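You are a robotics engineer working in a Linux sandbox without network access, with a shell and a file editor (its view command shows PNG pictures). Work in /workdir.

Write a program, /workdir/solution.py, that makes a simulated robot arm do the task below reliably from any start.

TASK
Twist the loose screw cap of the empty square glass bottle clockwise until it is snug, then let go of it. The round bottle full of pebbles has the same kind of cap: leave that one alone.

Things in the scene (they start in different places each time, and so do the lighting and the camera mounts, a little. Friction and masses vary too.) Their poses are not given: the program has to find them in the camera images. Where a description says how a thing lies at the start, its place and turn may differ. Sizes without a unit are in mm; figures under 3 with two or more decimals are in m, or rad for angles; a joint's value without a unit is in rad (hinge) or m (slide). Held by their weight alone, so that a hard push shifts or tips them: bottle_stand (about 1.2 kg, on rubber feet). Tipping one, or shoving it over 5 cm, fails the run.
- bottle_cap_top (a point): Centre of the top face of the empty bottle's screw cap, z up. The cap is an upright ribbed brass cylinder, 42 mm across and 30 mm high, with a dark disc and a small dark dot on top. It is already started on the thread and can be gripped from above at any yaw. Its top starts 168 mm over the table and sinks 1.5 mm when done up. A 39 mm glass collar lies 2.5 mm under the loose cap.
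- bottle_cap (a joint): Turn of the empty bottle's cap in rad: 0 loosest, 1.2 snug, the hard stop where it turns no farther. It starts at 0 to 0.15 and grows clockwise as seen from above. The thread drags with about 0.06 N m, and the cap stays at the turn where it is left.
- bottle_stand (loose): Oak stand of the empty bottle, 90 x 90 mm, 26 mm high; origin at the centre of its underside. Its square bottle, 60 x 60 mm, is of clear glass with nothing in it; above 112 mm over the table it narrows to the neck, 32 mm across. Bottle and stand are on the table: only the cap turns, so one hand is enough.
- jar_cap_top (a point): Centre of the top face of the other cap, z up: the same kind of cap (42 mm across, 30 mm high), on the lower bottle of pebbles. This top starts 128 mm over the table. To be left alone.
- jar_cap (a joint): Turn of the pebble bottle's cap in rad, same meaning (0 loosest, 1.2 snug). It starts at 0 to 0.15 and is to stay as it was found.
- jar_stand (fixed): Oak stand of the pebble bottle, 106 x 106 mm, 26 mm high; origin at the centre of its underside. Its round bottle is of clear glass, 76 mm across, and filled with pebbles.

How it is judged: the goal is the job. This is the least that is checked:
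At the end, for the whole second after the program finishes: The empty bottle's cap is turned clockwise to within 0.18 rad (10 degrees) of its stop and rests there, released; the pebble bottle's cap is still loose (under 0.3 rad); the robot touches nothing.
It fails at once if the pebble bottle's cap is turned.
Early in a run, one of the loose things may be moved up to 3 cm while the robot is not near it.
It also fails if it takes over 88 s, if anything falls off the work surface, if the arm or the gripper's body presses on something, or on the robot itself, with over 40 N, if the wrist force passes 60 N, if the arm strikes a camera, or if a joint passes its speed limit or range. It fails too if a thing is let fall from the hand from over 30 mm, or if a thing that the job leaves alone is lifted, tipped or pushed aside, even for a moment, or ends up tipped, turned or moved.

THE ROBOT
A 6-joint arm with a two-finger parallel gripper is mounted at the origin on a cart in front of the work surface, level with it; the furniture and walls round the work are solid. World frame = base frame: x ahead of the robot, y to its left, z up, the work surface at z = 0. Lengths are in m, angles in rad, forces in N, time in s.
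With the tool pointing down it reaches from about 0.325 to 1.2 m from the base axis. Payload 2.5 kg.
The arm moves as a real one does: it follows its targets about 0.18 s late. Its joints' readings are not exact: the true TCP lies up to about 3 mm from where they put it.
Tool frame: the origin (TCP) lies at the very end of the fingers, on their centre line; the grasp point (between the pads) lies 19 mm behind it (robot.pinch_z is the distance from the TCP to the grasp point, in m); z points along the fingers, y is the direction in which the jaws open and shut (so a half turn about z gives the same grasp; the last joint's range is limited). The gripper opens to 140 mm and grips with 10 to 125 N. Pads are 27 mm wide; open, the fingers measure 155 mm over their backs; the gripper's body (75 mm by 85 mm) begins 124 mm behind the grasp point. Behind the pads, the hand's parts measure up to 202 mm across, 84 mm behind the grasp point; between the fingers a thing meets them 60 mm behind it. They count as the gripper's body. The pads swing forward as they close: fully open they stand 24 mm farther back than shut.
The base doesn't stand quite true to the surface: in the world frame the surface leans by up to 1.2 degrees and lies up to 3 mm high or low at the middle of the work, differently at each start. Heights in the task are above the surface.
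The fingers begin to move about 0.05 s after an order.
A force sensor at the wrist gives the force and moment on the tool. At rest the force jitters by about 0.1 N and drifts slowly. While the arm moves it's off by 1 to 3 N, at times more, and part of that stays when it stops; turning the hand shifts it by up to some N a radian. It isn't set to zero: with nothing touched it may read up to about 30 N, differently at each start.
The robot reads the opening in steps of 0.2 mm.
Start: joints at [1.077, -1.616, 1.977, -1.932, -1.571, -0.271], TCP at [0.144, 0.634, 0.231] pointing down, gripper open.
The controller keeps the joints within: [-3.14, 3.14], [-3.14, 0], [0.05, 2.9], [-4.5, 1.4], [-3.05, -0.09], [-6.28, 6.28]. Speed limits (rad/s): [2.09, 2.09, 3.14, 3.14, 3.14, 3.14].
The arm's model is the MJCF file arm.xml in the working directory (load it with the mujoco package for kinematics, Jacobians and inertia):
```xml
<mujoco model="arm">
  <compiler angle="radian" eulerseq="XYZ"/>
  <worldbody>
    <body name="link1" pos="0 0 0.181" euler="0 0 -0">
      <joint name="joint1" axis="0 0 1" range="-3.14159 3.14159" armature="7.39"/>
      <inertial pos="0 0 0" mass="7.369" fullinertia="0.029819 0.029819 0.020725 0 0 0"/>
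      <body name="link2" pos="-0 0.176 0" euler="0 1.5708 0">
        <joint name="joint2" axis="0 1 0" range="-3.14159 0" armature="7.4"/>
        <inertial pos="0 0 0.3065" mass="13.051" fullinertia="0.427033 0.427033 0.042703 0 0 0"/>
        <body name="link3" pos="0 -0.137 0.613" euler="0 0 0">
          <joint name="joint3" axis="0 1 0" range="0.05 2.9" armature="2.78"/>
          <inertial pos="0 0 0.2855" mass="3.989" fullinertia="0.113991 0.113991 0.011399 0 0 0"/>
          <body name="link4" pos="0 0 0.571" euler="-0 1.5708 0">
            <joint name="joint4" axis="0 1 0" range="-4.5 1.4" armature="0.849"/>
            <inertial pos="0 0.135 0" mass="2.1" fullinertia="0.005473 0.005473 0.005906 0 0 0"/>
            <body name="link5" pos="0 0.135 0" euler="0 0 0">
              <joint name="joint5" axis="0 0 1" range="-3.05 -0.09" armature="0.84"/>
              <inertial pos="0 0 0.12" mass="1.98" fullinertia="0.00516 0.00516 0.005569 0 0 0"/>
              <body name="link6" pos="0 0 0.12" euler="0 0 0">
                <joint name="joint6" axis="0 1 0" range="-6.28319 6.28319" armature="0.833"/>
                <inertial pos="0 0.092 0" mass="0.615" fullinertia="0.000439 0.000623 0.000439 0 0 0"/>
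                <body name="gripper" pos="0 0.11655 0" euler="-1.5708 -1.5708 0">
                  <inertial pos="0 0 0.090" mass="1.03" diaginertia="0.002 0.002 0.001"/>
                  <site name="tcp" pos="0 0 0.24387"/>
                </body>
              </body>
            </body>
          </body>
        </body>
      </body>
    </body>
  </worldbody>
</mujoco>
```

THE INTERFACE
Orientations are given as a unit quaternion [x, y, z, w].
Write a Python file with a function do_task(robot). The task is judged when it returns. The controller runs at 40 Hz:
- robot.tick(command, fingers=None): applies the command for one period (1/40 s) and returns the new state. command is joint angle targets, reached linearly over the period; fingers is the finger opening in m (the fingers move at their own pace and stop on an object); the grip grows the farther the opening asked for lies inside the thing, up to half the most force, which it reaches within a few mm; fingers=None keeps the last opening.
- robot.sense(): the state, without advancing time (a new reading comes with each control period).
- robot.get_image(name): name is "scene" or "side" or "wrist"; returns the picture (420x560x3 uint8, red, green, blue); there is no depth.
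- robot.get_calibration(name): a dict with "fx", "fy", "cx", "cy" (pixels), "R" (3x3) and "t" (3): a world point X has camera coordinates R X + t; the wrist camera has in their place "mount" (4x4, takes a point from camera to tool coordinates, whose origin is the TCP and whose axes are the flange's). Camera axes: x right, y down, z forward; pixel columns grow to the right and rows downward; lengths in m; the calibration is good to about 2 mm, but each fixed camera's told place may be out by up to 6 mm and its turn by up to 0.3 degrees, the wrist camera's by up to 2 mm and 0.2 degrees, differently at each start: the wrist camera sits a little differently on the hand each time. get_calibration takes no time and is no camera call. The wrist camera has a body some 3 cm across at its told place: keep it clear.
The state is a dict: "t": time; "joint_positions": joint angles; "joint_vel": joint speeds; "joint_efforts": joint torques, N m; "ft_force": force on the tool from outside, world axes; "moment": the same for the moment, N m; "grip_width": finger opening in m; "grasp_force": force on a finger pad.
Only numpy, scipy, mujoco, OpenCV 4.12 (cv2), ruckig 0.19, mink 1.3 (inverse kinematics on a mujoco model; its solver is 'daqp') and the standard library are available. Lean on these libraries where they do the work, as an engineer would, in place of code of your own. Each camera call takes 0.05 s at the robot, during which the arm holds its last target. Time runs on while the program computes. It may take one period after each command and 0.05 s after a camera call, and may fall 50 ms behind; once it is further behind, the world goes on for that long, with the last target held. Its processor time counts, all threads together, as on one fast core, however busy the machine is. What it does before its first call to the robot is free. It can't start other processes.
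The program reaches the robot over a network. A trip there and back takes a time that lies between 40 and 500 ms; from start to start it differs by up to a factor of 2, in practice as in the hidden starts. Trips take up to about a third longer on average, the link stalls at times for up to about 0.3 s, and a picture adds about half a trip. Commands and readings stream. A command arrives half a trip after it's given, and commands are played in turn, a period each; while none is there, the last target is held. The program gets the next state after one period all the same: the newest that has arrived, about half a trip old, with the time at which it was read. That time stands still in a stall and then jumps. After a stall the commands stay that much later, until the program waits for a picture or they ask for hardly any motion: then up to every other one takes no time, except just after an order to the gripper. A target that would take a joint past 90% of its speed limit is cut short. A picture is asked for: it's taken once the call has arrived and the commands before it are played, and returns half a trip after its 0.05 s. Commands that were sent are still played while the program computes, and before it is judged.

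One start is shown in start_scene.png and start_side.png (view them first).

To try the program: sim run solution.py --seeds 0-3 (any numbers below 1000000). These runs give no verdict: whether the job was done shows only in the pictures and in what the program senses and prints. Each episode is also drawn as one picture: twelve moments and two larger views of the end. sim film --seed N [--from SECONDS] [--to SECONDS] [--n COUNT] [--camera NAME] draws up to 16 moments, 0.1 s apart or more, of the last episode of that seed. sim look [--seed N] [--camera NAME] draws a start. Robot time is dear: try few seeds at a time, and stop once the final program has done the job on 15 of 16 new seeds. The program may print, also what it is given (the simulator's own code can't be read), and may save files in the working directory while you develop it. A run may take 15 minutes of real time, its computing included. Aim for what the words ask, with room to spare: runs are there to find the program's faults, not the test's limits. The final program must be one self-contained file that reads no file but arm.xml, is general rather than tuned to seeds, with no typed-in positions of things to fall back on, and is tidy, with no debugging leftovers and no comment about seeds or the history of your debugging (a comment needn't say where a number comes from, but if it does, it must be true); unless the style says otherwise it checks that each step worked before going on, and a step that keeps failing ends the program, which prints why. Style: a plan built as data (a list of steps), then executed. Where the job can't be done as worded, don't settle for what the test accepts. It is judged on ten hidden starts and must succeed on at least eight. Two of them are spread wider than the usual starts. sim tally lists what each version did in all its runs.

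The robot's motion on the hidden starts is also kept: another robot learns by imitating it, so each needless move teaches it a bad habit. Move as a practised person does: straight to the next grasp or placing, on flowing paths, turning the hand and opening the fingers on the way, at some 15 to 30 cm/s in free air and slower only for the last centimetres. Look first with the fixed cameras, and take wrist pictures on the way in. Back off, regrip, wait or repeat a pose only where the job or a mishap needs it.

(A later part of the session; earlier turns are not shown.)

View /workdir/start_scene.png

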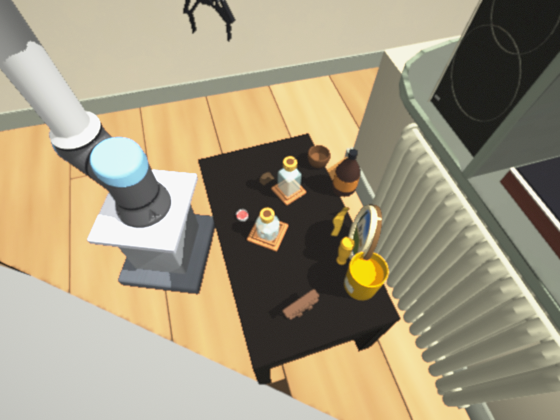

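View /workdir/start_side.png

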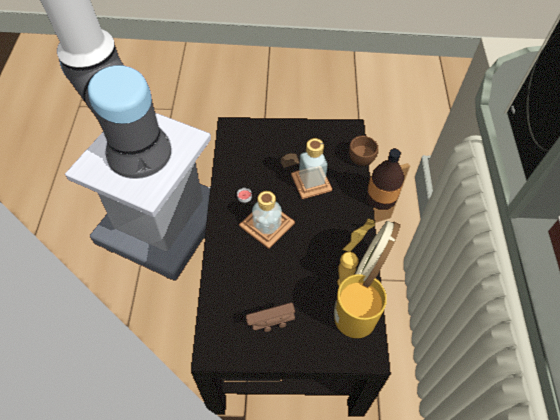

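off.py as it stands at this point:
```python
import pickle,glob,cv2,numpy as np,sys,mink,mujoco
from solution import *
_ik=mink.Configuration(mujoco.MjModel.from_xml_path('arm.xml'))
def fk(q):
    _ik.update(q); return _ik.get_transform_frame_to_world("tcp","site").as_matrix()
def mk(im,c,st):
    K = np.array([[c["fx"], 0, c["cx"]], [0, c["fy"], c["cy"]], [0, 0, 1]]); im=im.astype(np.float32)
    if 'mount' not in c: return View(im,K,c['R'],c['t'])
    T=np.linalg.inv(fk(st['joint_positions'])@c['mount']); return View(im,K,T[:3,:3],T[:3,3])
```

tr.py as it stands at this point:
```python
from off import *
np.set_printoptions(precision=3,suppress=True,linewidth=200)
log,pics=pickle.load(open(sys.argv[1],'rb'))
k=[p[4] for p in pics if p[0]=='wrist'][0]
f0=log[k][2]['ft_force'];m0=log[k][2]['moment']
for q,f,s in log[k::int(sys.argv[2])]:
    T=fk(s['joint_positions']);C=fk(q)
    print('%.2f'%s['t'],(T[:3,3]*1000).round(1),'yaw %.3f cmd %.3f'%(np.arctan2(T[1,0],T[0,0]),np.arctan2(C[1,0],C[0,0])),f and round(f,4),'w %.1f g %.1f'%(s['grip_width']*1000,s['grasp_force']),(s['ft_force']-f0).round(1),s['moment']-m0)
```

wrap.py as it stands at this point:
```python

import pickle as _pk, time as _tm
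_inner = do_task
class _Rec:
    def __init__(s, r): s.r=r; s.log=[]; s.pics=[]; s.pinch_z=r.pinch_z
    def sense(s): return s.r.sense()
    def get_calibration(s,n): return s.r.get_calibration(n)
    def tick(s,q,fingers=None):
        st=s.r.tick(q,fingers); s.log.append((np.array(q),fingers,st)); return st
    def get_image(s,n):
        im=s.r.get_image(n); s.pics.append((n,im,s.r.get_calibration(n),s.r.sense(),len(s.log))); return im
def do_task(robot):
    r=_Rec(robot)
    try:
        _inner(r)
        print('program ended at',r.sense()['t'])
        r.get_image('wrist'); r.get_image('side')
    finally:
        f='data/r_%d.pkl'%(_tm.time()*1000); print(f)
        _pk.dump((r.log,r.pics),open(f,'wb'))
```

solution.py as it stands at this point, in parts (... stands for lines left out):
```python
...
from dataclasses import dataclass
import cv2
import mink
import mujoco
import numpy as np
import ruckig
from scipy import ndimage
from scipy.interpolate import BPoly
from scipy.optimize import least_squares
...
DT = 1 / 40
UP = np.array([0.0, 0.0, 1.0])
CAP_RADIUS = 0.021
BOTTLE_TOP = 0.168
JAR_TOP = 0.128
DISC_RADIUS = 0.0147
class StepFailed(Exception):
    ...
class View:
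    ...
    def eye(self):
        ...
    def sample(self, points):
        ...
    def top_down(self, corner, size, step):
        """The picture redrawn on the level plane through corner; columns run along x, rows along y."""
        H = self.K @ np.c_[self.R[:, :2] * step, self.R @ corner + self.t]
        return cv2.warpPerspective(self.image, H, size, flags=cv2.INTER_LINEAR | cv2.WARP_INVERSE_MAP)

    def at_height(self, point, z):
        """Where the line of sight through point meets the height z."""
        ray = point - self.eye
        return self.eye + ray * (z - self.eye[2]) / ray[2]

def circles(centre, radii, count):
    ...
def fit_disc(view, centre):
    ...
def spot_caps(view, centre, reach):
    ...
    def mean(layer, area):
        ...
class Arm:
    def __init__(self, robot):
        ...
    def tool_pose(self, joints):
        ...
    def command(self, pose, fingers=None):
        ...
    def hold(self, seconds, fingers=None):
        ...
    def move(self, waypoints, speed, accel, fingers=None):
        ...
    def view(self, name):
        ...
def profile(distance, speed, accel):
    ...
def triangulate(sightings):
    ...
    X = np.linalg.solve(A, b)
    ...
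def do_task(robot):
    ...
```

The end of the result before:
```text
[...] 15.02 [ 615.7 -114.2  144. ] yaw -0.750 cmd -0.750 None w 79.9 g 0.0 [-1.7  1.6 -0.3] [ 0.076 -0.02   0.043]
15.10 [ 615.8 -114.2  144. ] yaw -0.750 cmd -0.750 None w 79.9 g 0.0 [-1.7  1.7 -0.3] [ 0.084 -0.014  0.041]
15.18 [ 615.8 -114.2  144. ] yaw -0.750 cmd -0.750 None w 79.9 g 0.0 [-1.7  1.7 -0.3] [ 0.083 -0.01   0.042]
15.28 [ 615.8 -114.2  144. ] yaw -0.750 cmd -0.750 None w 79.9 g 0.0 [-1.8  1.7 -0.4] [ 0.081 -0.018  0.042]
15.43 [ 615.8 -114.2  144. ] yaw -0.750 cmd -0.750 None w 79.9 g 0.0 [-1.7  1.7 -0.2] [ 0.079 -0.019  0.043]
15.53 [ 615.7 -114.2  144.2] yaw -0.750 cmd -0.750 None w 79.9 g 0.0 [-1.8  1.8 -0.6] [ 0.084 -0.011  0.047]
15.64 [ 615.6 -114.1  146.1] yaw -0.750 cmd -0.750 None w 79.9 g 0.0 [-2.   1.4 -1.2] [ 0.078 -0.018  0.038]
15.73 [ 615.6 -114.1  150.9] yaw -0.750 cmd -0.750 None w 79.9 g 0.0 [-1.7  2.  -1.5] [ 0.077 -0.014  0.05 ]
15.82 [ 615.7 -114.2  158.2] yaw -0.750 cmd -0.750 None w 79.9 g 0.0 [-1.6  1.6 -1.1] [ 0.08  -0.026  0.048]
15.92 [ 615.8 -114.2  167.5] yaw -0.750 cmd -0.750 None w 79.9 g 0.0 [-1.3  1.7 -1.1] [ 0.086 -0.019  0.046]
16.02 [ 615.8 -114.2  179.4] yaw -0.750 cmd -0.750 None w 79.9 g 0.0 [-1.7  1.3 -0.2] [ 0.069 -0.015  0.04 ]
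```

```bash
cd /workdir; cat > p4.py <<'E'
from off import *
rows=[]
for f in sorted(glob.glob('data/c_*')):
    d=pickle.load(open(f,'rb')); c=d['wrist_cal']; T=np.linalg.inv(c['mount'])
    K = np.array([[c["fx"], 0, c["cx"]], [0, c["fy"], c["cy"]], [0, 0, 1]])
    im=((d['wrist']/255.)**.6*255).astype(np.uint8)
    big=cv2.resize(im,None,fx=6,fy=6,interpolation=cv2.INTER_CUBIC)
    for x in (-.0135,.0135):
      for y in (-.07,.07):
        for z in (-.024,-.05):
            p=K@(T@[x,y,z,1])[:3]; p=p[:2]/p[2]; cv2.circle(big,tuple(((p+.5)*6).round().astype(int)),3,(0,255,0),-1)
    rows.append(np.hstack([big[215*6:315*6,125*6:190*6],big[215*6:315*6,390*6:455*6]]))
cv2.imwrite('pics/a.png',np.vstack([np.hstack(rows[:2]),np.hstack(rows[2:])])[...,::-1])
E
python3 p4.py
```

View /workdir/pics/a.png

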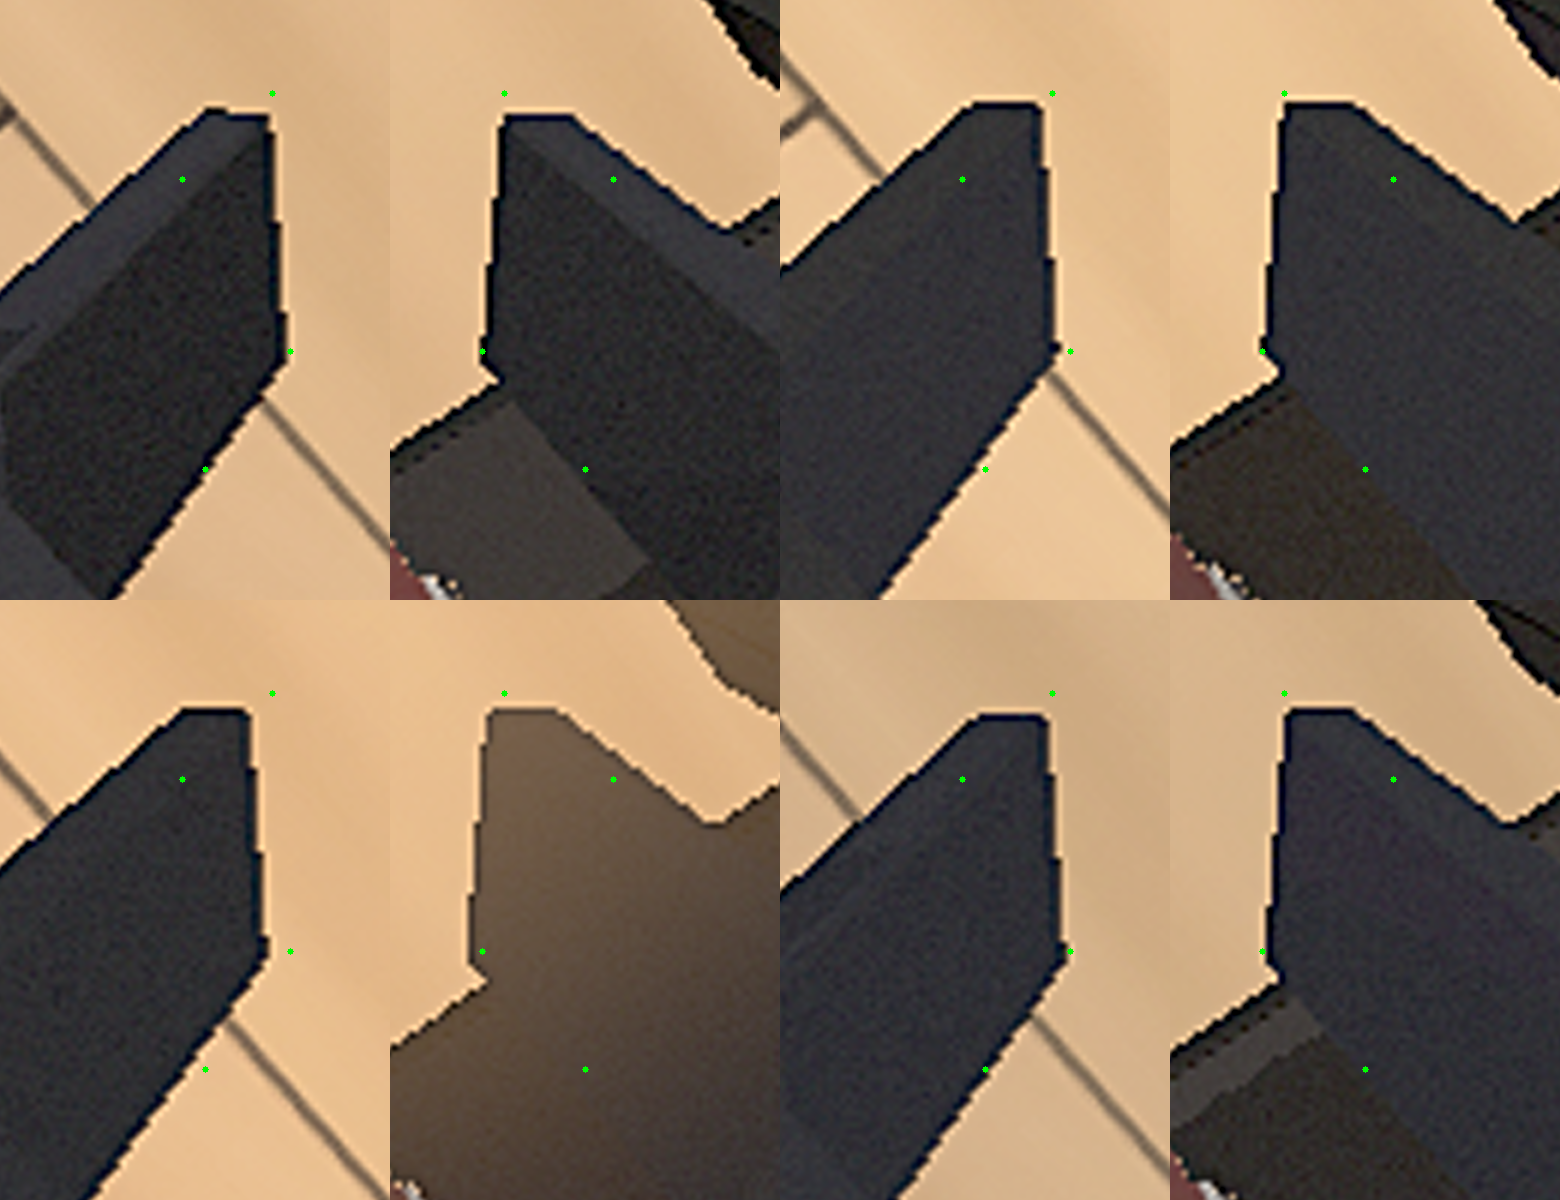

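```bash
cd /workdir; cat > solution.py <<'E'
"""Twist the cap of the empty square bottle until it is snug, then let go of it.

The fixed cameras find both caps and the wrist camera confirms the higher one on the way in.
The hand grips it lightly, follows its thread down, and lets go when the wrist feels the stop.
PLAN, at the end of the file, lists the steps.
"""
from collections import Counter
from dataclasses import dataclass, field
from typing import Callable

import cv2
import mink
import mujoco
import numpy as np
import ruckig
from scipy import ndimage
from scipy.interpolate import BPoly
from scipy.optimize import least_squares

cv2.setNumThreads(1)

DT = 1 / 40
UP = np.array([0.0, 0.0, 1.0])
MOST_TRIES = 3

# The bottles (m, rad)
BOTTLE_TOP = 0.168
JAR_TOP = 0.128
CAP_WIDTH = 0.042
DISC_RADIUS = 0.0147        # the dark disc on a cap
DOT_RADIUS = 0.0175         # from a cap's axis to its dot
LEAST_TURN = 1.05           # the stop lies between these two turns from the start
MOST_TURN = 1.2
THREAD_LEAD = 0.0015 / 1.2  # sinking per rad

# The front inner corners of the fully open fingertips, in tool coordinates (y is plus or minus)
FINGERTIP = np.array([0.0129, 0.070, -0.024])

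# The fixed cameras search a square of this half-width that spans the arm's reach ahead
SEARCH_CENTRE = np.array([0.75, 0.0, (BOTTLE_TOP + JAR_TOP) / 2])
SEARCH_REACH = 0.5


class StepFailed(Exception):
    """A step's check did not pass; the message says why."""


# ---------------------------------------------------------------- seeing

@dataclass
class View:
    """A picture with its pinhole camera: a point X is seen at K (R X + t)."""
    image: np.ndarray
    K: np.ndarray
    R: np.ndarray
    t: np.ndarray

    @property
    def eye(self):
        return -self.R.T @ self.t

    def sample(self, points):
        """The colours seen at a grid of points (rows x columns x 3)."""
        p = (points @ self.R.T + self.t) @ self.K.T
        return cv2.remap(self.image, (p[..., :2] / p[..., 2:]).astype(np.float32), None, cv2.INTER_LINEAR)

    def top_down(self, corner, size, step):
        """The picture redrawn on the level plane through corner; columns run along x, rows along y."""
        H = self.K @ np.c_[self.R[:, :2] * step, self.R @ corner + self.t]
        return cv2.warpPerspective(self.image, H, (size, size), flags=cv2.INTER_LINEAR | cv2.WARP_INVERSE_MAP)

    def at_height(self, point, z):
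        """Where the line of sight through point meets the height z."""
        ray = point - self.eye
        return self.eye + ray * (z - self.eye[2]) / ray[2]

    def edges(self, lines):
        """The point of steepest brightening on each line (lines x points x 3)."""
        rise = ndimage.gaussian_filter1d(self.sample(lines)[..., 1], 2, axis=1, order=1)
        return lines[np.arange(len(lines)), rise.argmax(axis=1)]


def spokes(centre, radii, count):
    """Points at the given radii on count level spokes round centre."""
    angles = np.arange(count) * 2 * np.pi / count
    directions = np.c_[np.cos(angles), np.sin(angles), np.zeros(count)]
    return centre + directions[:, None] * np.asarray(radii)[None, :, None]


def fit_disc(view, centre):
    """Fit a circle to the edge of a cap's disc: its centre, its radius and the share of the edge on it."""
    for _ in range(2):
        edge = view.edges(spokes(centre, np.arange(0.007, 0.0195, 0.00025), 48))[:, :2]
        fit = least_squares(lambda c: np.linalg.norm(edge - c[:2], axis=1) - c[2],
                            [*centre[:2], DISC_RADIUS], loss="soft_l1", f_scale=0.0004, max_nfev=12)
        centre = np.r_[fit.x[:2], centre[2]]
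    return centre, fit.x[2], np.mean(abs(fit.fun) < 0.0015)


def spot_caps(view, centre, reach):
    """Brass rings round a darker brown disc: (centre, disc radius) on the level plane through centre."""
    step = 0.002
    corner = centre - [reach, reach, 0]
    red, green, blue = cv2.split(view.top_down(corner, int(2 * reach / step), step))
    warm = red - blue > np.maximum(0.12 * red, 10)
    yellow = green - blue > 0.48 * (red - blue)  # hue tells brass from brown in shadow too
    radius = np.hypot(*np.mgrid[-9:10, -9:10]) * step
    disc, ring = radius < 0.009, (radius > 0.0155) & (radius < 0.0185)

    def mean(layer, area):
        return cv2.filter2D(layer.astype(np.float32), -1, area / area.sum())

    match = mean(warm & ~yellow, disc) * mean(warm & yellow, ring)
    contrast = 1 - (mean(green, disc) + 1) / (mean(green, ring) + 1)
    score = match * contrast
    peaks = np.argwhere((score == cv2.dilate(score, np.ones((21, 21)))) & (match > 0.6) & (contrast > 0.1))
    fits = [fit_disc(view, corner + [col * step, row * step, 0])
            for row, col in sorted(peaks, key=lambda p: -score[tuple(p)])[:4]]
    return [(point, size) for point, size, share in fits if share > 0.7]


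def triangulate(views, points):
    """The point nearest to two lines of sight, and the gap between the lines."""
    rays = [(p - v.eye) / np.linalg.norm(p - v.eye) for v, p in zip(views, points)]
    along = np.linalg.lstsq(np.c_[rays[0], -rays[1]], points[1] - points[0], rcond=None)[0]
    a, b = (p + s * ray for p, s, ray in zip(points, along, rays))
    return (a + b) / 2, np.linalg.norm(a - b)


def bottle_caps(view, around):
    """Cap tops in a wrist picture whose apparent size puts them at the empty bottle's height, nearest first."""
    tops = []
    for point, size in spot_caps(view, np.r_[around[:2], BOTTLE_TOP], 0.25):
        z = view.eye[2] - (view.eye[2] - BOTTLE_TOP) * DISC_RADIUS / size
        if abs(z - BOTTLE_TOP) < (BOTTLE_TOP - JAR_TOP) / 2:
            tops.append(view.at_height(point, (z + BOTTLE_TOP) / 2))  # both heights are good to a few mm
    return sorted(tops, key=lambda top: np.linalg.norm(top - around))


def dot_bearing(view, top):
    """The direction from a cap's axis to its grey dot, or None if the dot doesn't show."""
    count = 360
    colour = view.sample(spokes(top, DOT_RADIUS + np.array([-0.0007, 0, 0.0007]), count)).mean(axis=1)
    grey = ndimage.gaussian_filter1d(colour[:, 2] / (colour[:, 0] + 1), 4, mode="wrap")
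    return grey.argmax() * 2 * np.pi / count if grey.max() > np.median(grey) + 0.15 else None


def fingertip_offset(view):
    """How far off their true place the open fingertips appear in a view in tool coordinates; None if unclear."""
    scan = np.arange(-0.006, 0.006, 0.0001)[None, :, None]
    offsets = []
    for side in (1, -1):
        corner = FINGERTIP * [1, side, 1]
        inner = corner - np.outer(np.linspace(0.005, 0.020, 16), [1, 0, 0])
        front = corner + np.outer(np.linspace(0.003, 0.004, 5), [0, side, 0])
        x = np.median(view.edges(front[:, None] + scan * [1, 0, 0])[:, 0])
        y = np.median(view.edges(inner[:, None] + scan * [0, -side, 0])[:, 1])
        offsets.append(np.array([x, y, corner[2]]) - corner)
    offset = np.mean(offsets, axis=0)
    agreed = np.linalg.norm(offsets[0] - offsets[1]) < 0.003
    return offset if agreed and np.linalg.norm(offset) < 0.0045 else None


# ---------------------------------------------------------------- moving

def profile(distance, speed, accel, end_speed=0.0):
    """The distance covered at each control period of a jerk-limited move from rest."""
    goal = ruckig.InputParameter(1)
    goal.target_position, goal.target_velocity = [distance], [end_speed]
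    goal.max_velocity, goal.max_acceleration, goal.max_jerk = [speed], [accel], [6 * accel]
    path = ruckig.Trajectory(1)
    ruckig.Ruckig(1).calculate(goal, path)
    return np.array([path.at_time(t)[0][0] for t in np.arange(DT, path.duration + DT, DT)])


class Arm:
    """The robot with its tool pointing down. A pose is [x, y, z, yaw] of the TCP."""

    def __init__(self, robot):
        self.robot = robot
        self.ik = mink.Configuration(mujoco.MjModel.from_xml_path("arm.xml"))
        self.task = mink.FrameTask("tcp", "site", position_cost=1.0, orientation_cost=1.0)
        self.state = robot.sense()
        self.joints = np.array(self.state["joint_positions"])
        self.pose = self.measured_pose()
        self.opening = self.state["grip_width"]
        self.mount = np.array(robot.get_calibration("wrist")["mount"])

    def tool_frame(self):
        self.ik.update(np.array(self.state["joint_positions"]))
        return self.ik.get_transform_frame_to_world("tcp", "site").as_matrix()

    def measured_pose(self):
        T = self.tool_frame()
        return np.r_[T[:3, 3], np.arctan2(T[1, 0], T[0, 0])]

    def command(self, pose, opening=None):
        """Send one period's target."""
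        rotation = mink.SO3.from_rpy_radians(np.pi, 0.0, pose[3])
        self.task.set_target(mink.SE3.from_rotation_and_translation(rotation, pose[:3]))
        self.ik.update(self.joints)
        for _ in range(2):
            self.ik.integrate_inplace(mink.solve_ik(self.ik, [self.task], 1.0, "daqp", damping=1e-9), 1.0)
        self.joints, self.pose = self.ik.q, np.array(pose)
        if opening is not None:
            self.opening = opening
        self.state = self.robot.tick(self.joints, opening)

    def hold(self, seconds, until=lambda: False):
        """Keep the target for the given time at most; says whether the condition came true."""
        for _ in range(round(seconds / DT)):
            if until():
                return True
            self.command(self.pose)
        return until()

    def move(self, controls, speed, accel, opening=None, most_force=None):
        """Follow the Bezier curve with these control poses, bringing the fingers to opening on the way."""
        curve = BPoly(np.array([self.pose, *controls])[:, None], [0, 1])
        u = np.linspace(0, 1, 400)
        steps = np.diff(curve(u), axis=0) * [1, 1, 1, 0.1]  # a radian of yaw counts as 10 cm
        along = np.r_[0, np.cumsum(np.linalg.norm(steps, axis=1))]
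        first_opening, free = self.opening, np.array(self.state["ft_force"])
        for at in np.interp(profile(along[-1], speed, accel), along, u):
            self.command(curve(at), None if opening is None else first_opening + at * (opening - first_opening))
            if most_force and np.linalg.norm(self.state["ft_force"] - free) > most_force:
                raise StepFailed("the hand met something on its way")

    def view(self, name, in_tool_frame=False):
        image = self.robot.get_image(name).astype(np.float32)
        self.state = self.robot.sense()
        c = self.robot.get_calibration(name)
        K = np.array([[c["fx"], 0, c["cx"]], [0, c["fy"], c["cy"]], [0, 0, 1]])
        if name != "wrist":
            return View(image, K, np.array(c["R"]), np.array(c["t"]))
        T = np.linalg.inv(self.mount if in_tool_frame else self.tool_frame() @ self.mount)
        return View(image, K, T[:3, :3], T[:3, 3])


# ---------------------------------------------------------------- the steps

@dataclass
class Job:
    """The arm and what has been found out so far."""
    arm: Arm
    guesses: list = field(default_factory=list)  # places where the bottle's cap may be, likeliest first
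    top: np.ndarray = None                       # centre of the cap's top face
    first_dot: float = None                      # bearing of the cap's dot before any twist
    turned: float = 0.0                          # the cap's turn so far
    stop_felt: bool = False

    def note_dot(self, view, top):
        """Update the cap's turn from its dot; says whether the dot showed."""
        dot = dot_bearing(view, top)
        if dot is None:
            return False
        if self.first_dot is None:
            self.first_dot = dot + self.turned
        self.turned = (self.first_dot - dot + np.pi) % (2 * np.pi) - np.pi
        return True


def align_wrist_camera(job):
    """Correct the told mount so that the fingertips appear where they are."""
    offset = fingertip_offset(job.arm.view("wrist", in_tool_frame=True))
    if offset is None:
        print("The fingertips don't show clearly: keeping the wrist camera's told mount.")
    else:
        job.arm.mount[:3, 3] -= offset


def find_caps(job):
    """List the caps that the fixed cameras see: the highest first, those seen by only one camera last."""
    views = [job.arm.view(name) for name in ("scene", "side")]
    seen = [[point for point, _ in spot_caps(view, SEARCH_CENTRE, SEARCH_REACH)] for view in views]
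    pairs = []
    for a in seen[0]:
        for b in seen[1]:
            top, gap = triangulate(views, (a, b))
            if gap < 0.02 and abs(top[2] - SEARCH_CENTRE[2]) < 0.1:
                pairs.append((top[2], (views[0].at_height(a, BOTTLE_TOP) + views[1].at_height(b, BOTTLE_TOP)) / 2))
    guesses = [top for _, top in sorted(pairs, key=lambda pair: -pair[0])]
    for view, points in zip(views, seen):
        for top in (view.at_height(point, BOTTLE_TOP) for point in points):
            if all(np.linalg.norm(top - guess) > 0.04 for guess in guesses):
                guesses.append(top)
    if not guesses:
        raise StepFailed("the fixed cameras see no cap")
    job.guesses = guesses


def reach(job, height, setback, arc, opening):
    """Swing over the other things to just above the cap, set back so that the fingers don't hide it.

    The hand is wound back by half the twist, so that its jaws stay about across the line of reach.
    """
    arm, top = job.arm, job.guesses[0]
    yaw = np.arctan2(top[1], top[0]) + MOST_TURN / 2
    goal = np.r_[top + height * UP - setback * np.array([np.cos(yaw), np.sin(yaw), 0]), yaw]
    way = goal - arm.pose
    rise = np.r_[arc * np.linalg.norm(way[:2]) * UP, 0]
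    arm.move([arm.pose + 0.25 * way + rise, goal - 0.15 * way + rise, goal], 0.3, 0.6, opening, most_force=20)
    arm.hold(0.2)  # the arm runs this late


def locate_cap(job, most_off):
    """Measure the cap with the wrist camera and make sure by its height that it is the empty bottle's."""
    view = job.arm.view("wrist")
    tops = bottle_caps(view, job.guesses[0])
    if not tops:
        job.guesses.append(job.guesses.pop(0))
        raise StepFailed("the wrist camera sees no cap at the empty bottle's height")
    if np.linalg.norm(tops[0] - job.guesses[0]) > most_off:
        job.guesses.insert(0, tops[0])
        raise StepFailed("the cap is not under the hand")
    job.top = job.guesses[0] = tops[0]
    job.note_dot(view, job.top)


def descend(job, depth, opening):
    """Curve in over the cap and come straight down round it."""
    arm = job.arm
    goal = np.r_[job.top - depth * UP, arm.pose[3]]
    above = goal + np.r_[(depth + 0.03) * UP, 0]
    arm.move([above, above, goal], 0.15, 0.5, opening, most_force=12)


def grip(job, squeeze, finger_speed):
    """Close gently, and lightly enough that the stop can't be forced."""
    arm = job.arm
    while arm.opening > CAP_WIDTH - squeeze:
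        arm.command(arm.pose, max(arm.opening - finger_speed * DT, CAP_WIDTH - squeeze))
    held = arm.hold(1.5, until=lambda: arm.state["grasp_force"] > 6)
    if not held or abs(arm.state["grip_width"] - CAP_WIDTH) > 0.004:
        raise StepFailed("the fingers did not close on the cap")


def twist(job, speed, creep, press, stop_torque):
    """Turn briskly while the stop is out of reach, then creep until the wrist feels it.

    The hand sinks with the thread, and by press more, which keeps the stand on its feet.
    """
    arm, start, before = job.arm, job.arm.pose, job.turned
    brisk = profile(max(LEAST_TURN - before, 0.05), speed, 2.5, end_speed=creep)
    slow = brisk[-1] + np.arange(creep * DT, MOST_TURN - LEAST_TURN + 0.2, creep * DT)
    torques = [arm.state["moment"][2]] * 3
    job.stop_felt = False
    for turn in np.r_[brisk, slow]:
        arm.command(start - [0, 0, THREAD_LEAD * turn + press * min(turn / 0.2, 1), turn])
        job.turned = before + start[3] - arm.measured_pose()[3]
        torques.append(arm.state["moment"][2])
        if np.median(torques[-3:]) - torques[0] > stop_torque:
            job.stop_felt = True
            return
        if arm.state["grasp_force"] < 2:
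            raise StepFailed("the fingers lost the cap")


def let_go(job, opening, height):
    """Open the fingers and lift the hand clear."""
    arm = job.arm
    arm.command(arm.pose, opening)
    if not arm.hold(1.5, until=lambda: arm.state["grip_width"] > CAP_WIDTH + 0.005):
        raise StepFailed("the fingers did not open")
    arm.move([np.r_[arm.pose[:2], job.top[2] + height, arm.pose[3]]], 0.2, 0.6)
    arm.hold(0.2)


def confirm(job, slack):
    """The cap is snug if the stop was felt and its dot has gone as far round as the stop requires."""
    view = job.arm.view("wrist")
    tops = bottle_caps(view, job.top)
    if tops and job.first_dot is not None:
        job.note_dot(view, tops[0])
    if job.turned < LEAST_TURN - slack:
        raise StepFailed(f"the cap has turned only {job.turned:.2f} rad")
    if not job.stop_felt and job.turned < MOST_TURN:
        raise StepFailed(f"no stop was felt in {job.turned:.2f} rad")
    print(f"The cap is snug and released: turned {job.turned:.2f} rad, stop felt: {job.stop_felt}.")


def back_off(job):
    """After a mishap at the cap: open the fingers and rise clear of it."""
    arm = job.arm
    if job.top is not None and arm.pose[2] < job.top[2] + 0.04:
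        arm.command(arm.pose, 0.07)
        arm.hold(0.2)
        arm.move([np.r_[arm.pose[:2], job.top[2] + 0.06, arm.pose[3]]], 0.2, 0.6)


@dataclass
class Step:
    action: Callable
    settings: dict = field(default_factory=dict)
    resume_at: Callable = reach  # where the plan goes on if this step fails


PLAN = [
    Step(align_wrist_camera, resume_at=align_wrist_camera),
    Step(find_caps, resume_at=find_caps),
    Step(reach, dict(height=0.06, setback=0.03, arc=0.12, opening=0.09)),
    Step(locate_cap, dict(most_off=0.06)),
    Step(descend, dict(depth=0.024, opening=0.06)),
    Step(grip, dict(squeeze=0.0016, finger_speed=0.05)),
    Step(twist, dict(speed=1.0, creep=0.12, press=0.0003, stop_torque=0.22)),
    Step(let_go, dict(opening=0.07, height=0.05), resume_at=let_go),
    Step(confirm, dict(slack=0.05)),
]


def do_task(robot):
    job = Job(Arm(robot))
    actions = [step.action for step in PLAN]
    failures = Counter()
    index = 0
    while index < len(PLAN):
        step = PLAN[index]
        try:
            step.action(job, **step.settings)
            index += 1
        except StepFailed as why:
            name = step.action.__name__
            failures[name] += 1
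            print(f"Step {name} failed: {why}.")
            back_off(job)
            if failures[name] == MOST_TRIES:
                print(f"Giving up: step {name} failed {MOST_TRIES} times.")
                return
            index = actions.index(step.resume_at)
E
cat > p5.py <<'E'
from off import *
for f in sorted(glob.glob('data/c_*')):
    d=pickle.load(open(f,'rb')); c=d['wrist_cal']; T=np.linalg.inv(c['mount'])
    K = np.array([[c["fx"], 0, c["cx"]], [0, c["fy"], c["cy"]], [0, 0, 1]])
    print(fingertip_offset(View(d['wrist'].astype(np.float32),K,T[:3,:3],T[:3,3])))
for f in sorted(glob.glob('data/r_*')):
    log,pics=pickle.load(open(f,'rb'))
    for k in (2,3):
      v=mk(*pics[k][1:4]); c=fk(pics[k][3]['joint_positions'])[:3,3]
      print([(t,dot_bearing(v,t)) for t in bottle_caps(v,c)])
E
python3 p5.py
sed -i "s/if p\[0\]=='wrist'\]\[0\]/if p[0]=='wrist'][1]/" tr.py
sed -i "s/r.get_image('wrist'); r.get_image('side')/pass/" wrap.py
cat solution.py wrap.py > dev.py; sim run dev.py --seeds 1; python3 tr.py $(ls data/r_*|tail -1) 4
```

```text
[-0.00155  -0.000125  0.      ]
[-0.0003   -0.000575  0.      ]
[-0.00095  -0.001925  0.      ]
[-1.25e-03 -7.50e-05  0.00e+00]
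[(array([0.5218582 , 0.16389532, 0.16741089]), np.float64(6.021385919380437))]
[(array([0.52158448, 0.1642712 , 0.16818637]), np.float64(6.021385919380437))]
[(array([ 0.61593337, -0.11432736,  0.16812441]), np.float64(0.47123889803846897))]
[(array([ 0.61553578, -0.11385026,  0.1683832 ]), np.float64(0.47123889803846897))]
[(array([ 0.61580469, -0.11413844,  0.16813453]), np.float64(0.47123889803846897))]
[(array([ 0.61673697, -0.11224682,  0.16855981]), np.float64(5.410520681182422))]
seed 1: ran (15.53 s, 0.14 s of it while the program computed)
  peaks (forces smoothed over 0.04 s; joint_speed as a share of its limit): {'wrist_N': 12.4, 'joint_speed': 0.33}
  printed:
    The cap is snug and released: turned 1.26 rad, stop felt: True.
    program ended at 14.0667
    data/r_1799213392921.pkl
seed 1 drawn, picture: /workdir/pics/film_8_1.png
1 run
6.37 [ 591.8 -128.   228. ] yaw 0.415 cmd 0.415 0.09 w 90.0 g 0.0 [0. 0. 0.] [0. 0. 0.]
6.47 [ 591.8 -128.1  228. ] yaw 0.415 cmd 0.415 0.0898 w 90.0 g 0.0 [0.1 0.1 0.1] [-0.003 -0.001  0.002]
6.55 [ 591.8 -128.1  228. ] yaw 0.415 cmd 0.415 0.0886 w 90.0 g 0.0 [0.1 0.1 0.1] [-0.001 -0.004  0.001]
6.65 [ 591.8 -128.1  228. ] yaw 0.415 cmd 0.415 0.0858 w 90.0 g 0.0 [0.1 0.1 0.1] [-0.    -0.009  0.002]
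6.76 [ 591.8 -128.1  228. ] yaw 0.415 cmd 0.415 0.0809 w 90.0 g 0.0 [0.1 0.1 0.2] [-0.    -0.007 -0.001]
6.87 [ 591.9 -128.   228. ] yaw 0.415 cmd 0.415 0.0742 w 90.0 g 0.0 [0.1 0.2 0.1] [-0.005  0.006  0.005]
6.94 [ 592.1 -127.9  227.7] yaw 0.415 cmd 0.415 0.0684 w 89.6 g 0.0 [0.1 0.2 0.4] [-0.017  0.019 -0.   ]
7.05 [ 593.8 -127.2  225.9] yaw 0.415 cmd 0.415 0.0643 w 88.0 g 0.0 [ 0.5 -0.3  0.2] [-0.029  0.047 -0.   ]
7.16 [ 597.9 -125.3  221.2] yaw 0.415 cmd 0.415 0.0617 w 84.0 g 0.0 [-0.3  0.4  0.5] [-0.029  0.044  0.002]
7.26 [ 603.8 -122.5  213.6] yaw 0.415 cmd 0.415 0.0604 w 78.3 g 0.0 [ 0.3 -0.5  0.5] [-0.002  0.003 -0.01 ]
7.34 [ 609.  -120.   204.9] yaw 0.415 cmd 0.415 0.06 w 72.9 g 0.0 [ 0.2 -0.2  0.8] [ 0.017 -0.054  0.002]
7.47 [ 614.3 -117.4  188.9] yaw 0.415 cmd 0.415 0.0588 w 66.3 g 0.0 [ 1.  -0.3  0.8] [ 0.028 -0.051 -0.002]
7.55 [ 616.1 -116.4  177.3] yaw 0.415 cmd 0.415 0.0538 w 63.2 g 0.0 [ 0.3 -0.5 -0. ] [ 0.016 -0.031 -0.001]
7.67 [ 617.3 -115.8  162.7] yaw 0.415 cmd 0.415 0.0487 w 61.0 g 0.0 [ 0.5 -0.9 -0.2] [ 0.005 -0.014 -0.001]
7.76 [ 617.5 -115.5  154. ] yaw 0.415 cmd 0.415 0.0437 w 60.2 g 0.0 [ 0.7 -0.7  0.5] [ 0.003 -0.02   0.003]
7.84 [ 617.6 -115.4  149.1] yaw 0.415 cmd 0.415 None w 59.9 g 0.0 [ 0.2  0.4 -0.2] [-0.001 -0.007  0.003]
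7.94 [ 617.7 -115.3  146.1] yaw 0.415 cmd 0.415 None w 57.7 g 0.0 [ 0.7 -0.4  0.2] [-0.002 -0.014 -0.006]
8.07 [ 617.8 -115.3  144.7] yaw 0.415 cmd 0.415 None w 51.5 g 0.0 [ 0.5 -0.   0.3] [-0.    -0.011 -0.006]
8.12 [ 617.8 -115.3  144.4] yaw 0.415 cmd 0.415 None w 49.0 g 0.0 [ 0.6 -0.2  0.5] [ 0.002 -0.014  0.001]
8.25 [ 617.8 -115.2  144.2] yaw 0.415 cmd 0.415 None w 42.2 g 4.1 [-3.8  7.9  8.9] [2.844 1.51  0.004]
8.35 [ 617.9 -115.1  144.3] yaw 0.415 cmd 0.414 None w 41.0 g 16.4 [-2.6  4.2  7.2] [ 1.666  1.128 -0.004]
8.45 [ 617.9 -115.1  144.3] yaw 0.415 cmd 0.401 None w 41.0 g 16.4 [-2.6  4.3  7.3] [ 1.665  1.147 -0.009]
8.54 [ 617.9 -115.1  144.3] yaw 0.415 cmd 0.366 None w 41.0 g 16.4 [-2.7  4.3  7.4] [ 1.674  1.16  -0.013]
8.64 [ 617.9 -115.1  144.3] yaw 0.415 cmd 0.306 None w 41.0 g 16.4 [-2.7  4.2  7.5] [ 1.672  1.163 -0.008]
8.77 [ 617.9 -115.1  144.3] yaw 0.415 cmd 0.221 None w 41.0 g 16.4 [-2.6  4.2  7.5] [ 1.677  1.165 -0.008]
8.84 [ 617.9 -115.1  144.3] yaw 0.415 cmd 0.123 None w 41.0 g 16.4 [-2.7  4.2  7.6] [ 1.682  1.17  -0.004]
8.97 [ 617.9 -115.1  144.3] yaw 0.408 cmd 0.023 None w 41.0 g 16.4 [-3.   4.3  7.5] [1.694 1.176 0.057]
9.06 [ 617.9 -115.1  144.2] yaw 0.392 cmd -0.077 None w 41.0 g 16.4 [-2.5  4.3  7.7] [1.703 1.215 0.062]
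9.16 [ 617.9 -115.1  144.2] yaw 0.355 cmd -0.177 None w 41.0 g 16.5 [-3.1  4.3  9. ] [1.74  1.282 0.058]
9.26 [ 618.  -115.1  144.1] yaw 0.296 cmd -0.277 None w 41.0 g 16.6 [-3.5  5.1  9.8] [1.769 1.392 0.061]
9.36 [ 618.  -115.2  144. ] yaw 0.218 cmd -0.377 None w 41.0 g 16.6 [-4.1  4.4 10.4] [1.755 1.446 0.063]
9.44 [ 618.  -115.2  143.9] yaw 0.143 cmd -0.471 None w 41.0 g 16.7 [-4.1  4.7 10.9] [1.713 1.444 0.057]
9.53 [ 618.1 -115.2  143.8] yaw 0.056 cmd -0.546 None w 41.0 g 16.7 [-4.5  5.  10.5] [1.652 1.437 0.072]
9.62 [ 618.1 -115.2  143.7] yaw -0.026 cmd -0.597 None w 41.0 g 16.7 [-4.5  4.8 11. ] [1.595 1.428 0.074]
9.77 [ 618.1 -115.2  143.5] yaw -0.175 cmd -0.623 None w 41.0 g 16.6 [-4.6  4.6 11.2] [1.465 1.423 0.071]
9.87 [ 618.1 -115.3  143.4] yaw -0.274 cmd -0.637 None w 41.0 g 16.7 [-4.2  4.5 10.6] [1.401 1.439 0.078]
9.97 [ 618.1 -115.3  143.3] yaw -0.372 cmd -0.649 None w 41.0 g 16.7 [-4.8  4.6  9.9] [1.346 1.456 0.087]
10.07 [ 618.1 -115.3  143.2] yaw -0.459 cmd -0.661 None w 41.0 g 16.7 [-4.2  4.8 10.8] [1.297 1.487 0.089]
10.07 [ 618.1 -115.3  143.2] yaw -0.466 cmd -0.673 None w 41.0 g 16.7 [-4.1  4.7 10.9] [1.287 1.479 0.089]
10.18 [ 618.1 -115.3  143.1] yaw -0.534 cmd -0.685 None w 41.0 g 16.7 [-4.4  5.  11.2] [1.269 1.507 0.096]
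10.34 [ 618.1 -115.3  143. ] yaw -0.603 cmd -0.697 None w 41.0 g 16.7 [-4.5  4.7 11. ] [1.253 1.542 0.104]
10.47 [ 618.1 -115.3  143. ] yaw -0.630 cmd -0.709 None w 41.0 g 16.7 [-4.6  5.1 11.1] [1.246 1.555 0.104]
10.54 [ 618.1 -115.3  143. ] yaw -0.642 cmd -0.721 None w 41.0 g 16.7 [-4.9  5.1 10.8] [1.246 1.566 0.103]
10.64 [ 618.1 -115.3  142.9] yaw -0.656 cmd -0.733 None w 41.0 g 16.7 [-4.7  5.  10.8] [1.248 1.577 0.11 ]
10.75 [ 618.1 -115.3  142.9] yaw -0.670 cmd -0.745 None w 41.0 g 16.7 [-4.7  5.1 10.8] [1.242 1.577 0.102]
10.88 [ 618.1 -115.3  142.9] yaw -0.685 cmd -0.757 None w 41.0 g 16.7 [-4.6  5.2 11.1] [1.242 1.587 0.109]
10.93 [ 618.1 -115.3  142.9] yaw -0.691 cmd -0.769 None w 41.0 g 16.7 [-4.6  5.1 11. ] [1.247 1.597 0.115]
11.06 [ 618.1 -115.3  142.9] yaw -0.707 cmd -0.781 None w 41.0 g 16.7 [-4.9  5.4 11. ] [1.244 1.605 0.113]
11.14 [ 618.1 -115.3  142.9] yaw -0.717 cmd -0.793 None w 41.0 g 16.7 [-4.7  5.3 10.7] [1.248 1.617 0.114]
11.24 [ 618.1 -115.3  142.9] yaw -0.729 cmd -0.805 None w 41.0 g 16.7 [-5.   5.2 11. ] [1.243 1.624 0.112]
11.34 [ 618.1 -115.3  142.8] yaw -0.741 cmd -0.817 None w 41.0 g 16.7 [-4.9  5.3 11. ] [1.24  1.623 0.115]
11.45 [ 618.1 -115.3  142.8] yaw -0.754 cmd -0.829 None w 41.0 g 16.7 [-4.8  4.9 11. ] [1.241 1.638 0.116]
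11.56 [ 618.1 -115.3  142.8] yaw -0.767 cmd -0.841 None w 41.0 g 16.7 [-4.9  5.1 11.2] [1.241 1.642 0.118]
11.67 [ 618.1 -115.3  142.8] yaw -0.780 cmd -0.853 None w 41.0 g 16.7 [-5.1  4.9 11. ] [1.242 1.656 0.113]
11.76 [ 618.1 -115.3  142.8] yaw -0.791 cmd -0.865 None w 41.0 g 16.7 [-4.7  5.3 11. ] [1.271 1.622 0.235]
11.85 [ 618.1 -115.3  142.8] yaw -0.802 cmd -0.868 None w 41.0 g 16.7 [-4.2  5.3 10.4] [1.398 1.244 0.359]
11.96 [ 618.2 -115.2  142.7] yaw -0.815 cmd -0.868 None w 41.0 g 16.4 [-0.6  5.6  6.3] [1.44  0.105 0.221]
12.07 [ 618.2 -115.3  142.7] yaw -0.828 cmd -0.868 None w 41.0 g 16.4 [-0.1  4.3  6.2] [ 0.973 -0.085  0.365]
12.17 [ 618.3 -115.4  142.7] yaw -0.840 cmd -0.868 None w 41.0 g 16.4 [0.5 3.5 5.3] [ 0.578 -0.295  0.402]
12.23 [ 618.3 -115.4  142.7] yaw -0.848 cmd -0.868 None w 41.0 g 16.3 [0.5 3.2 5.3] [ 0.379 -0.384  0.414]
12.34 [ 617.9 -115.3  142.3] yaw -0.859 cmd -0.868 None w 57.1 g 0.0 [-0.7  1.3  0.3] [ 0.068 -0.02   0.06 ]
12.47 [ 617.8 -115.3  142.1] yaw -0.865 cmd -0.868 None w 70.0 g 0.0 [-0.9  1.5  0.6] [ 0.064 -0.034  0.058]
12.57 [ 617.8 -115.3  142.1] yaw -0.867 cmd -0.868 None w 70.0 g 0.0 [-0.9  1.5  0.6] [ 0.063 -0.039  0.06 ]
12.67 [ 617.8 -115.3  142.1] yaw -0.867 cmd -0.868 None w 70.0 g 0.0 [-0.9  1.7  0.7] [ 0.055 -0.043  0.062]
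12.77 [ 617.8 -115.3  142.1] yaw -0.868 cmd -0.868 None w 70.0 g 0.0 [-1.   1.6  0.7] [ 0.064 -0.039  0.062]
12.87 [ 617.8 -115.3  142.1] yaw -0.868 cmd -0.868 None w 70.0 g 0.0 [-1.   1.7  0.6] [ 0.065 -0.03   0.056]
12.97 [ 617.7 -115.3  142.6] yaw -0.868 cmd -0.868 None w 70.0 g 0.0 [-0.9  1.7  0.3] [ 0.058 -0.033  0.062]
13.06 [ 617.7 -115.3  144.8] yaw -0.868 cmd -0.868 None w 70.0 g 0.0 [-1.   1.7 -0.3] [ 0.06  -0.037  0.06 ]
13.14 [ 617.7 -115.3  149.7] yaw -0.868 cmd -0.868 None w 70.0 g 0.0 [-0.8  2.1 -0.2] [ 0.069 -0.037  0.065]
13.26 [ 617.8 -115.3  161.9] yaw -0.868 cmd -0.868 None w 70.0 g 0.0 [-0.2  2.3 -0.7] [ 0.068 -0.033  0.07 ]
13.37 [ 618.  -115.4  177.1] yaw -0.868 cmd -0.868 None w 70.0 g 0.0 [-0.6  1.9  0.3] [ 0.07  -0.042  0.066]
```

```bash
cd /workdir; python3 - <<'E'
s=open('solution.py').read()
a=s.index('def grip(');b=s.index('def let_go')
s=s[:a]+'''def grip(job, squeeze):
    """Close gently, and lightly enough that the stop can't be forced."""
    arm, first = job.arm, job.arm.opening
    for closed in profile(first - CAP_WIDTH + squeeze, 0.04, 0.1):
        arm.command(arm.pose, first - closed)
        if arm.state["grip_width"] > CAP_WIDTH + 0.008:
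            job.free_load = arm.load()
    held = arm.hold(1.5, until=lambda: arm.state["grasp_force"] > 6)
    if not held or abs(arm.state["grip_width"] - CAP_WIDTH) > 0.004:
        raise StepFailed("the fingers did not close on the cap")


def twist(job, speed, creep, press, stop_rise, most_torque):
    """Turn briskly while the stop is out of reach, then creep until the torque steps up.

    The hand sinks with the thread, gives way sideways, and presses down a little,
    which keeps the stand on its feet.
    """
    arm, start, before = job.arm, job.arm.pose, job.turned
    brisk = profile(max(LEAST_TURN - before, 0.05), speed, 2.5, end_speed=creep)
    slow = brisk[-1] + np.arange(creep * DT, MOST_TURN - LEAST_TURN + 0.2, creep * DT)
    give, torques = np.zeros(3), []
    job.stop_felt = False
    for turn in np.r_[brisk, slow]:
        load = arm.load() - job.free_load
        give = np.clip(give + GIVE_RATE * (load[:3] - press * UP) * DT, -0.004, 0.004)
        arm.command(start + np.r_[give - THREAD_LEAD * turn * UP, -turn])
        job.turned = before + start[3] - arm.measured_pose()[3]
        torques.append(load[3])
        torque, drag = np.median(torques[-3:]), np.median(torques[-40:])
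        if torque > most_torque or (job.turned > LEAST_TURN - 0.1 and torque > drag + stop_rise):
            job.stop_felt = True
            return
        if arm.state["grasp_force"] < 2:
            raise StepFailed("the fingers lost the cap")


'''+s[b:]
s=s.replace('''    def command(self, pose''','''    def load(self):
        """Force on the pads and torque about the vertical. The sideways force comes from the moment, which drifts less."""
        mx, my, mz = self.state["moment"]
        return np.array([-my / SENSOR_LEVER, mx / SENSOR_LEVER, self.state["ft_force"][2], mz])

    def command(self, pose''')
s=s.replace('''# The fixed cameras search''','''SENSOR_LEVER = 0.35  # wrist moment per sideways force on the pads, m
GIVE_RATE = np.array([1.2e-4, 1.2e-4, 4e-5])  # m/s per N; low, since the readings come late

# The fixed cameras search''')
s=s.replace('''    stop_felt: bool = False''','''    free_load: np.ndarray = None                 # the wrist's reading just before the fingers touch
    stop_felt: bool = False''')
s=s.replace("squeeze=0.0016, finger_speed=0.05","squeeze=0.0016").replace("press=0.0003, stop_torque=0.22","press=6.0, stop_rise=0.08, most_torque=0.35").replace("depth=0.024, opening=0.06","depth=0.024, opening=0.056")
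s=s.replace("arm.hold(0.2)  # the arm runs this late","arm.hold(0.3)  # the arm runs late: let it arrive before the picture")
open('solution.py','w').write(s)
E
cat > an.py <<'E'
from off import *
import matplotlib; matplotlib.use('Agg'); import matplotlib.pyplot as plt
E
python3 -c "import matplotlib" ; cat > an.py <<'E'
from off import *
np.set_printoptions(precision=2,suppress=True,linewidth=220)
tiles=[]
for f in sys.argv[1:]:
    log,pics=pickle.load(open(f,'rb'))
    c=pics[0][2];T=np.linalg.inv(c['mount']);K = np.array([[c["fx"], 0, c["cx"]], [0, c["fy"], c["cy"]], [0, 0, 1]])
    off=fingertip_offset(View(pics[0][1].astype(np.float32),K,T[:3,:3],T[:3,3]))
    w=np.array([l[2]['grip_width'] for l in log]);M=np.array([l[2]['moment'] for l in log]);F=np.array([l[2]['ft_force'] for l in log]);G=np.array([l[2]['grasp_force'] for l in log])
    i=np.argmax(w<.05);M=M-M[i-1];F=F-F[i-1]
    P=[fk(l[2]['joint_positions']) for l in log];yaw=np.array([np.arctan2(p[1,0],p[0,0]) for p in P]);C=np.array([fk(l[0])[:3,3] for l in log])
    L=np.c_[-M[:,1],M[:,0]]/.35
    j=i+np.argmax(np.linalg.norm(L[i:],axis=1)>.7); sg=np.sign(L[j]@P[j][:2,1])
    e=np.where(G>3)[0][-1]; turn=yaw[i]-yaw
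    k=i+np.argmax(turn[i:]>1.0); k0=i+np.argmax(turn[i:]>.005)
    st=k+np.argmax(M[k:,2]>M[k,2]+.06)
    print(f[-10:-4],'cap',P[i][:3,3]*1000,'off',None if off is None else off[:2]*1000,'touch dy %.1f'%(sg*(w[j]-.0422)*500),'give',P[i][:3,:3].T@(C[st]-C[i])*1000,'grip %.0f'%G[k])
    print('    Flat grip/1.0/max %.1f %.1f %.1f  Fz %.1f %.1f min %.1f max %.1f  Mz@1 %.2f max %.2f stop at %.3f release %.3f T %.1f'%(np.linalg.norm(L[k0]),np.linalg.norm(L[k]),np.linalg.norm(L[i:e],axis=1).max(),F[k0,2],F[k,2],F[k0:e,2].min(),F[i:e,2].max(),M[k,2],M[i:e,2].max(),turn[st],turn[e],log[-1][2]['t']))
    W=[p for p in pics if p[0]=='wrist']; row=[]
    for p in (W[1],W[-1]):
        c=dict(p[2]);c['mount']=c['mount'].copy()
        if off is not None: c['mount'][:3,3]-=off
        v=mk(p[1],c,p[3]); t=bottle_caps(v,P[i][:3,3])[0]
        o=v.top_down(np.r_[t[:2]-.07,.026],260,.14/260); 
        o2=v.top_down(t-[.025,.025,0],100,.0005); o[:100,:100]=o2; row.append(o[::-1]); print('    ',t*1000,dot_bearing(v,t),end='')
    print(); tiles.append(np.hstack(row))
while len(tiles)%3: tiles.append(tiles[0]*0)
cv2.imwrite('pics/a.png',np.vstack([np.hstack(tiles[i:i+3]) for i in range(0,len(tiles),3)])[...,::-1].clip(0,255).astype(np.uint8))
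E
cat > go.sh <<'E'
cat solution.py wrap.py > dev.py; sim run dev.py --seeds $1 > out.txt; grep -v -e drawn -e printed -e data/ out.txt; python3 an.py $(grep -o 'data/r_[0-9]*.pkl' out.txt)
E
bash go.sh 0-4
```

View /workdir/pics/a.png

```text
seed 0: ran (13.62 s, 0.14 s of it while the program computed)
  peaks (forces smoothed over 0.04 s; joint_speed as a share of its limit): {'wrist_N': 8.95, 'joint_speed': 0.32}
    The cap is snug and released: turned 1.10 rad, stop felt: True.
    program ended at 12.175
seed 1: ran (16.0 s, 0.19 s of it while the program computed)
  peaks (forces smoothed over 0.04 s; joint_speed as a share of its limit): {'wrist_N': 6.54, 'joint_speed': 0.33}
    The cap is snug and released: turned 1.24 rad, stop felt: True.
    program ended at 14.4833
seed 2: ran (13.63 s, 0.12 s of it while the program computed)
  peaks (forces smoothed over 0.04 s; joint_speed as a share of its limit): {'wrist_N': 11.03, 'joint_speed': 0.32}
    The cap is snug and released: turned 1.15 rad, stop felt: True.
    program ended at 12.175
seed 3: ran (14.62 s, 0.12 s of it while the program computed)
  peaks (forces smoothed over 0.04 s; joint_speed as a share of its limit): {'wrist_N': 9.08, 'joint_speed': 0.36}
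    The cap is snug and released: turned 1.24 rad, stop felt: True.
    program ended at 13.2
seed 4: ran (15.04 s, 0.12 s of it while the program computed)
  peaks (forces smoothed over 0.04 s; joint_speed as a share of its limit): {'wrist_N': 9.26, 'joint_speed': 0.32}
    The cap is snug and released: turned 1.19 rad, stop felt: True.
    program ended at 13.5167
5 run
489499 cap [579.75  56.66 145.93] off [-1.25 -0.07] touch dy -0.4 give [ 0.21 -1.73  1.42] grip 17
    Flat grip/1.0/max 5.9 7.8 7.8  Fz 6.5 4.5 min 2.4 max 7.0  Mz@1 0.11 max 0.40 stop at 1.065 release 1.127 T 11.7
     [579.74  56.61 169.63] 5.410520681182422     [578.67  58.04 170.15] 4.310963252425994
491889 cap [ 617.56 -114.92  144.18] off [-0.95 -1.93] touch dy -0.1 give [-0.21 -0.95  1.88] grip 16
    Flat grip/1.0/max 4.2 1.6 4.6  Fz 4.8 3.2 min 2.8 max 5.5  Mz@1 0.10 max 0.53 stop at 1.203 release 1.270 T 13.9
     [ 617.57 -114.9   168.17] 0.47123889803846897     [ 617.35 -113.71  168.59] 5.515240436302081
489428 cap [524.11 164.7  143.67] off [-1.55 -0.13] touch dy -0.8 give [ 0.6 -2.1  1.5] grip 17
    Flat grip/1.0/max 6.6 8.2 10.1  Fz 7.4 3.8 min 1.8 max 7.8  Mz@1 0.10 max 0.40 stop at 1.108 release 1.166 T 11.7
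     [524.11 164.7  167.62] 6.021385919380437     [522.83 165.86 168.6 ] 4.869468613064179
489799 cap [534.84 -65.8  142.43] off [-0.3  -0.58] touch dy -0.1 give [ 0.86 -1.72  1.8 ] grip 17
    Flat grip/1.0/max 4.4 7.5 8.7  Fz 5.5 3.1 min 1.9 max 6.6  Mz@1 0.10 max 0.38 stop at 1.198 release 1.251 T 12.7
     [534.84 -65.78 166.43] 0.17453292519943295     [534.53 -64.18 167.45] 5.218534463463045
513884 cap [500.77 114.93 143.43] off [ 0.9 -0.6] touch dy -0.5 give [ 0.23 -1.78  1.53] grip 17
    Flat grip/1.0/max 6.3 4.9 6.8  Fz 6.7 4.9 min 1.2 max 7.3  Mz@1 0.11 max 0.34 stop at 1.125 release 1.196 T 12.9
     [500.79 114.92 167.36] 6.056292504420323     [499.72 116.41 168.42] 4.869468613064179
Traceback (most recent call last):
  File "<string>", line 1, in <module>
    import matplotlib
ModuleNotFoundError: No module named 'matplotlib'
```

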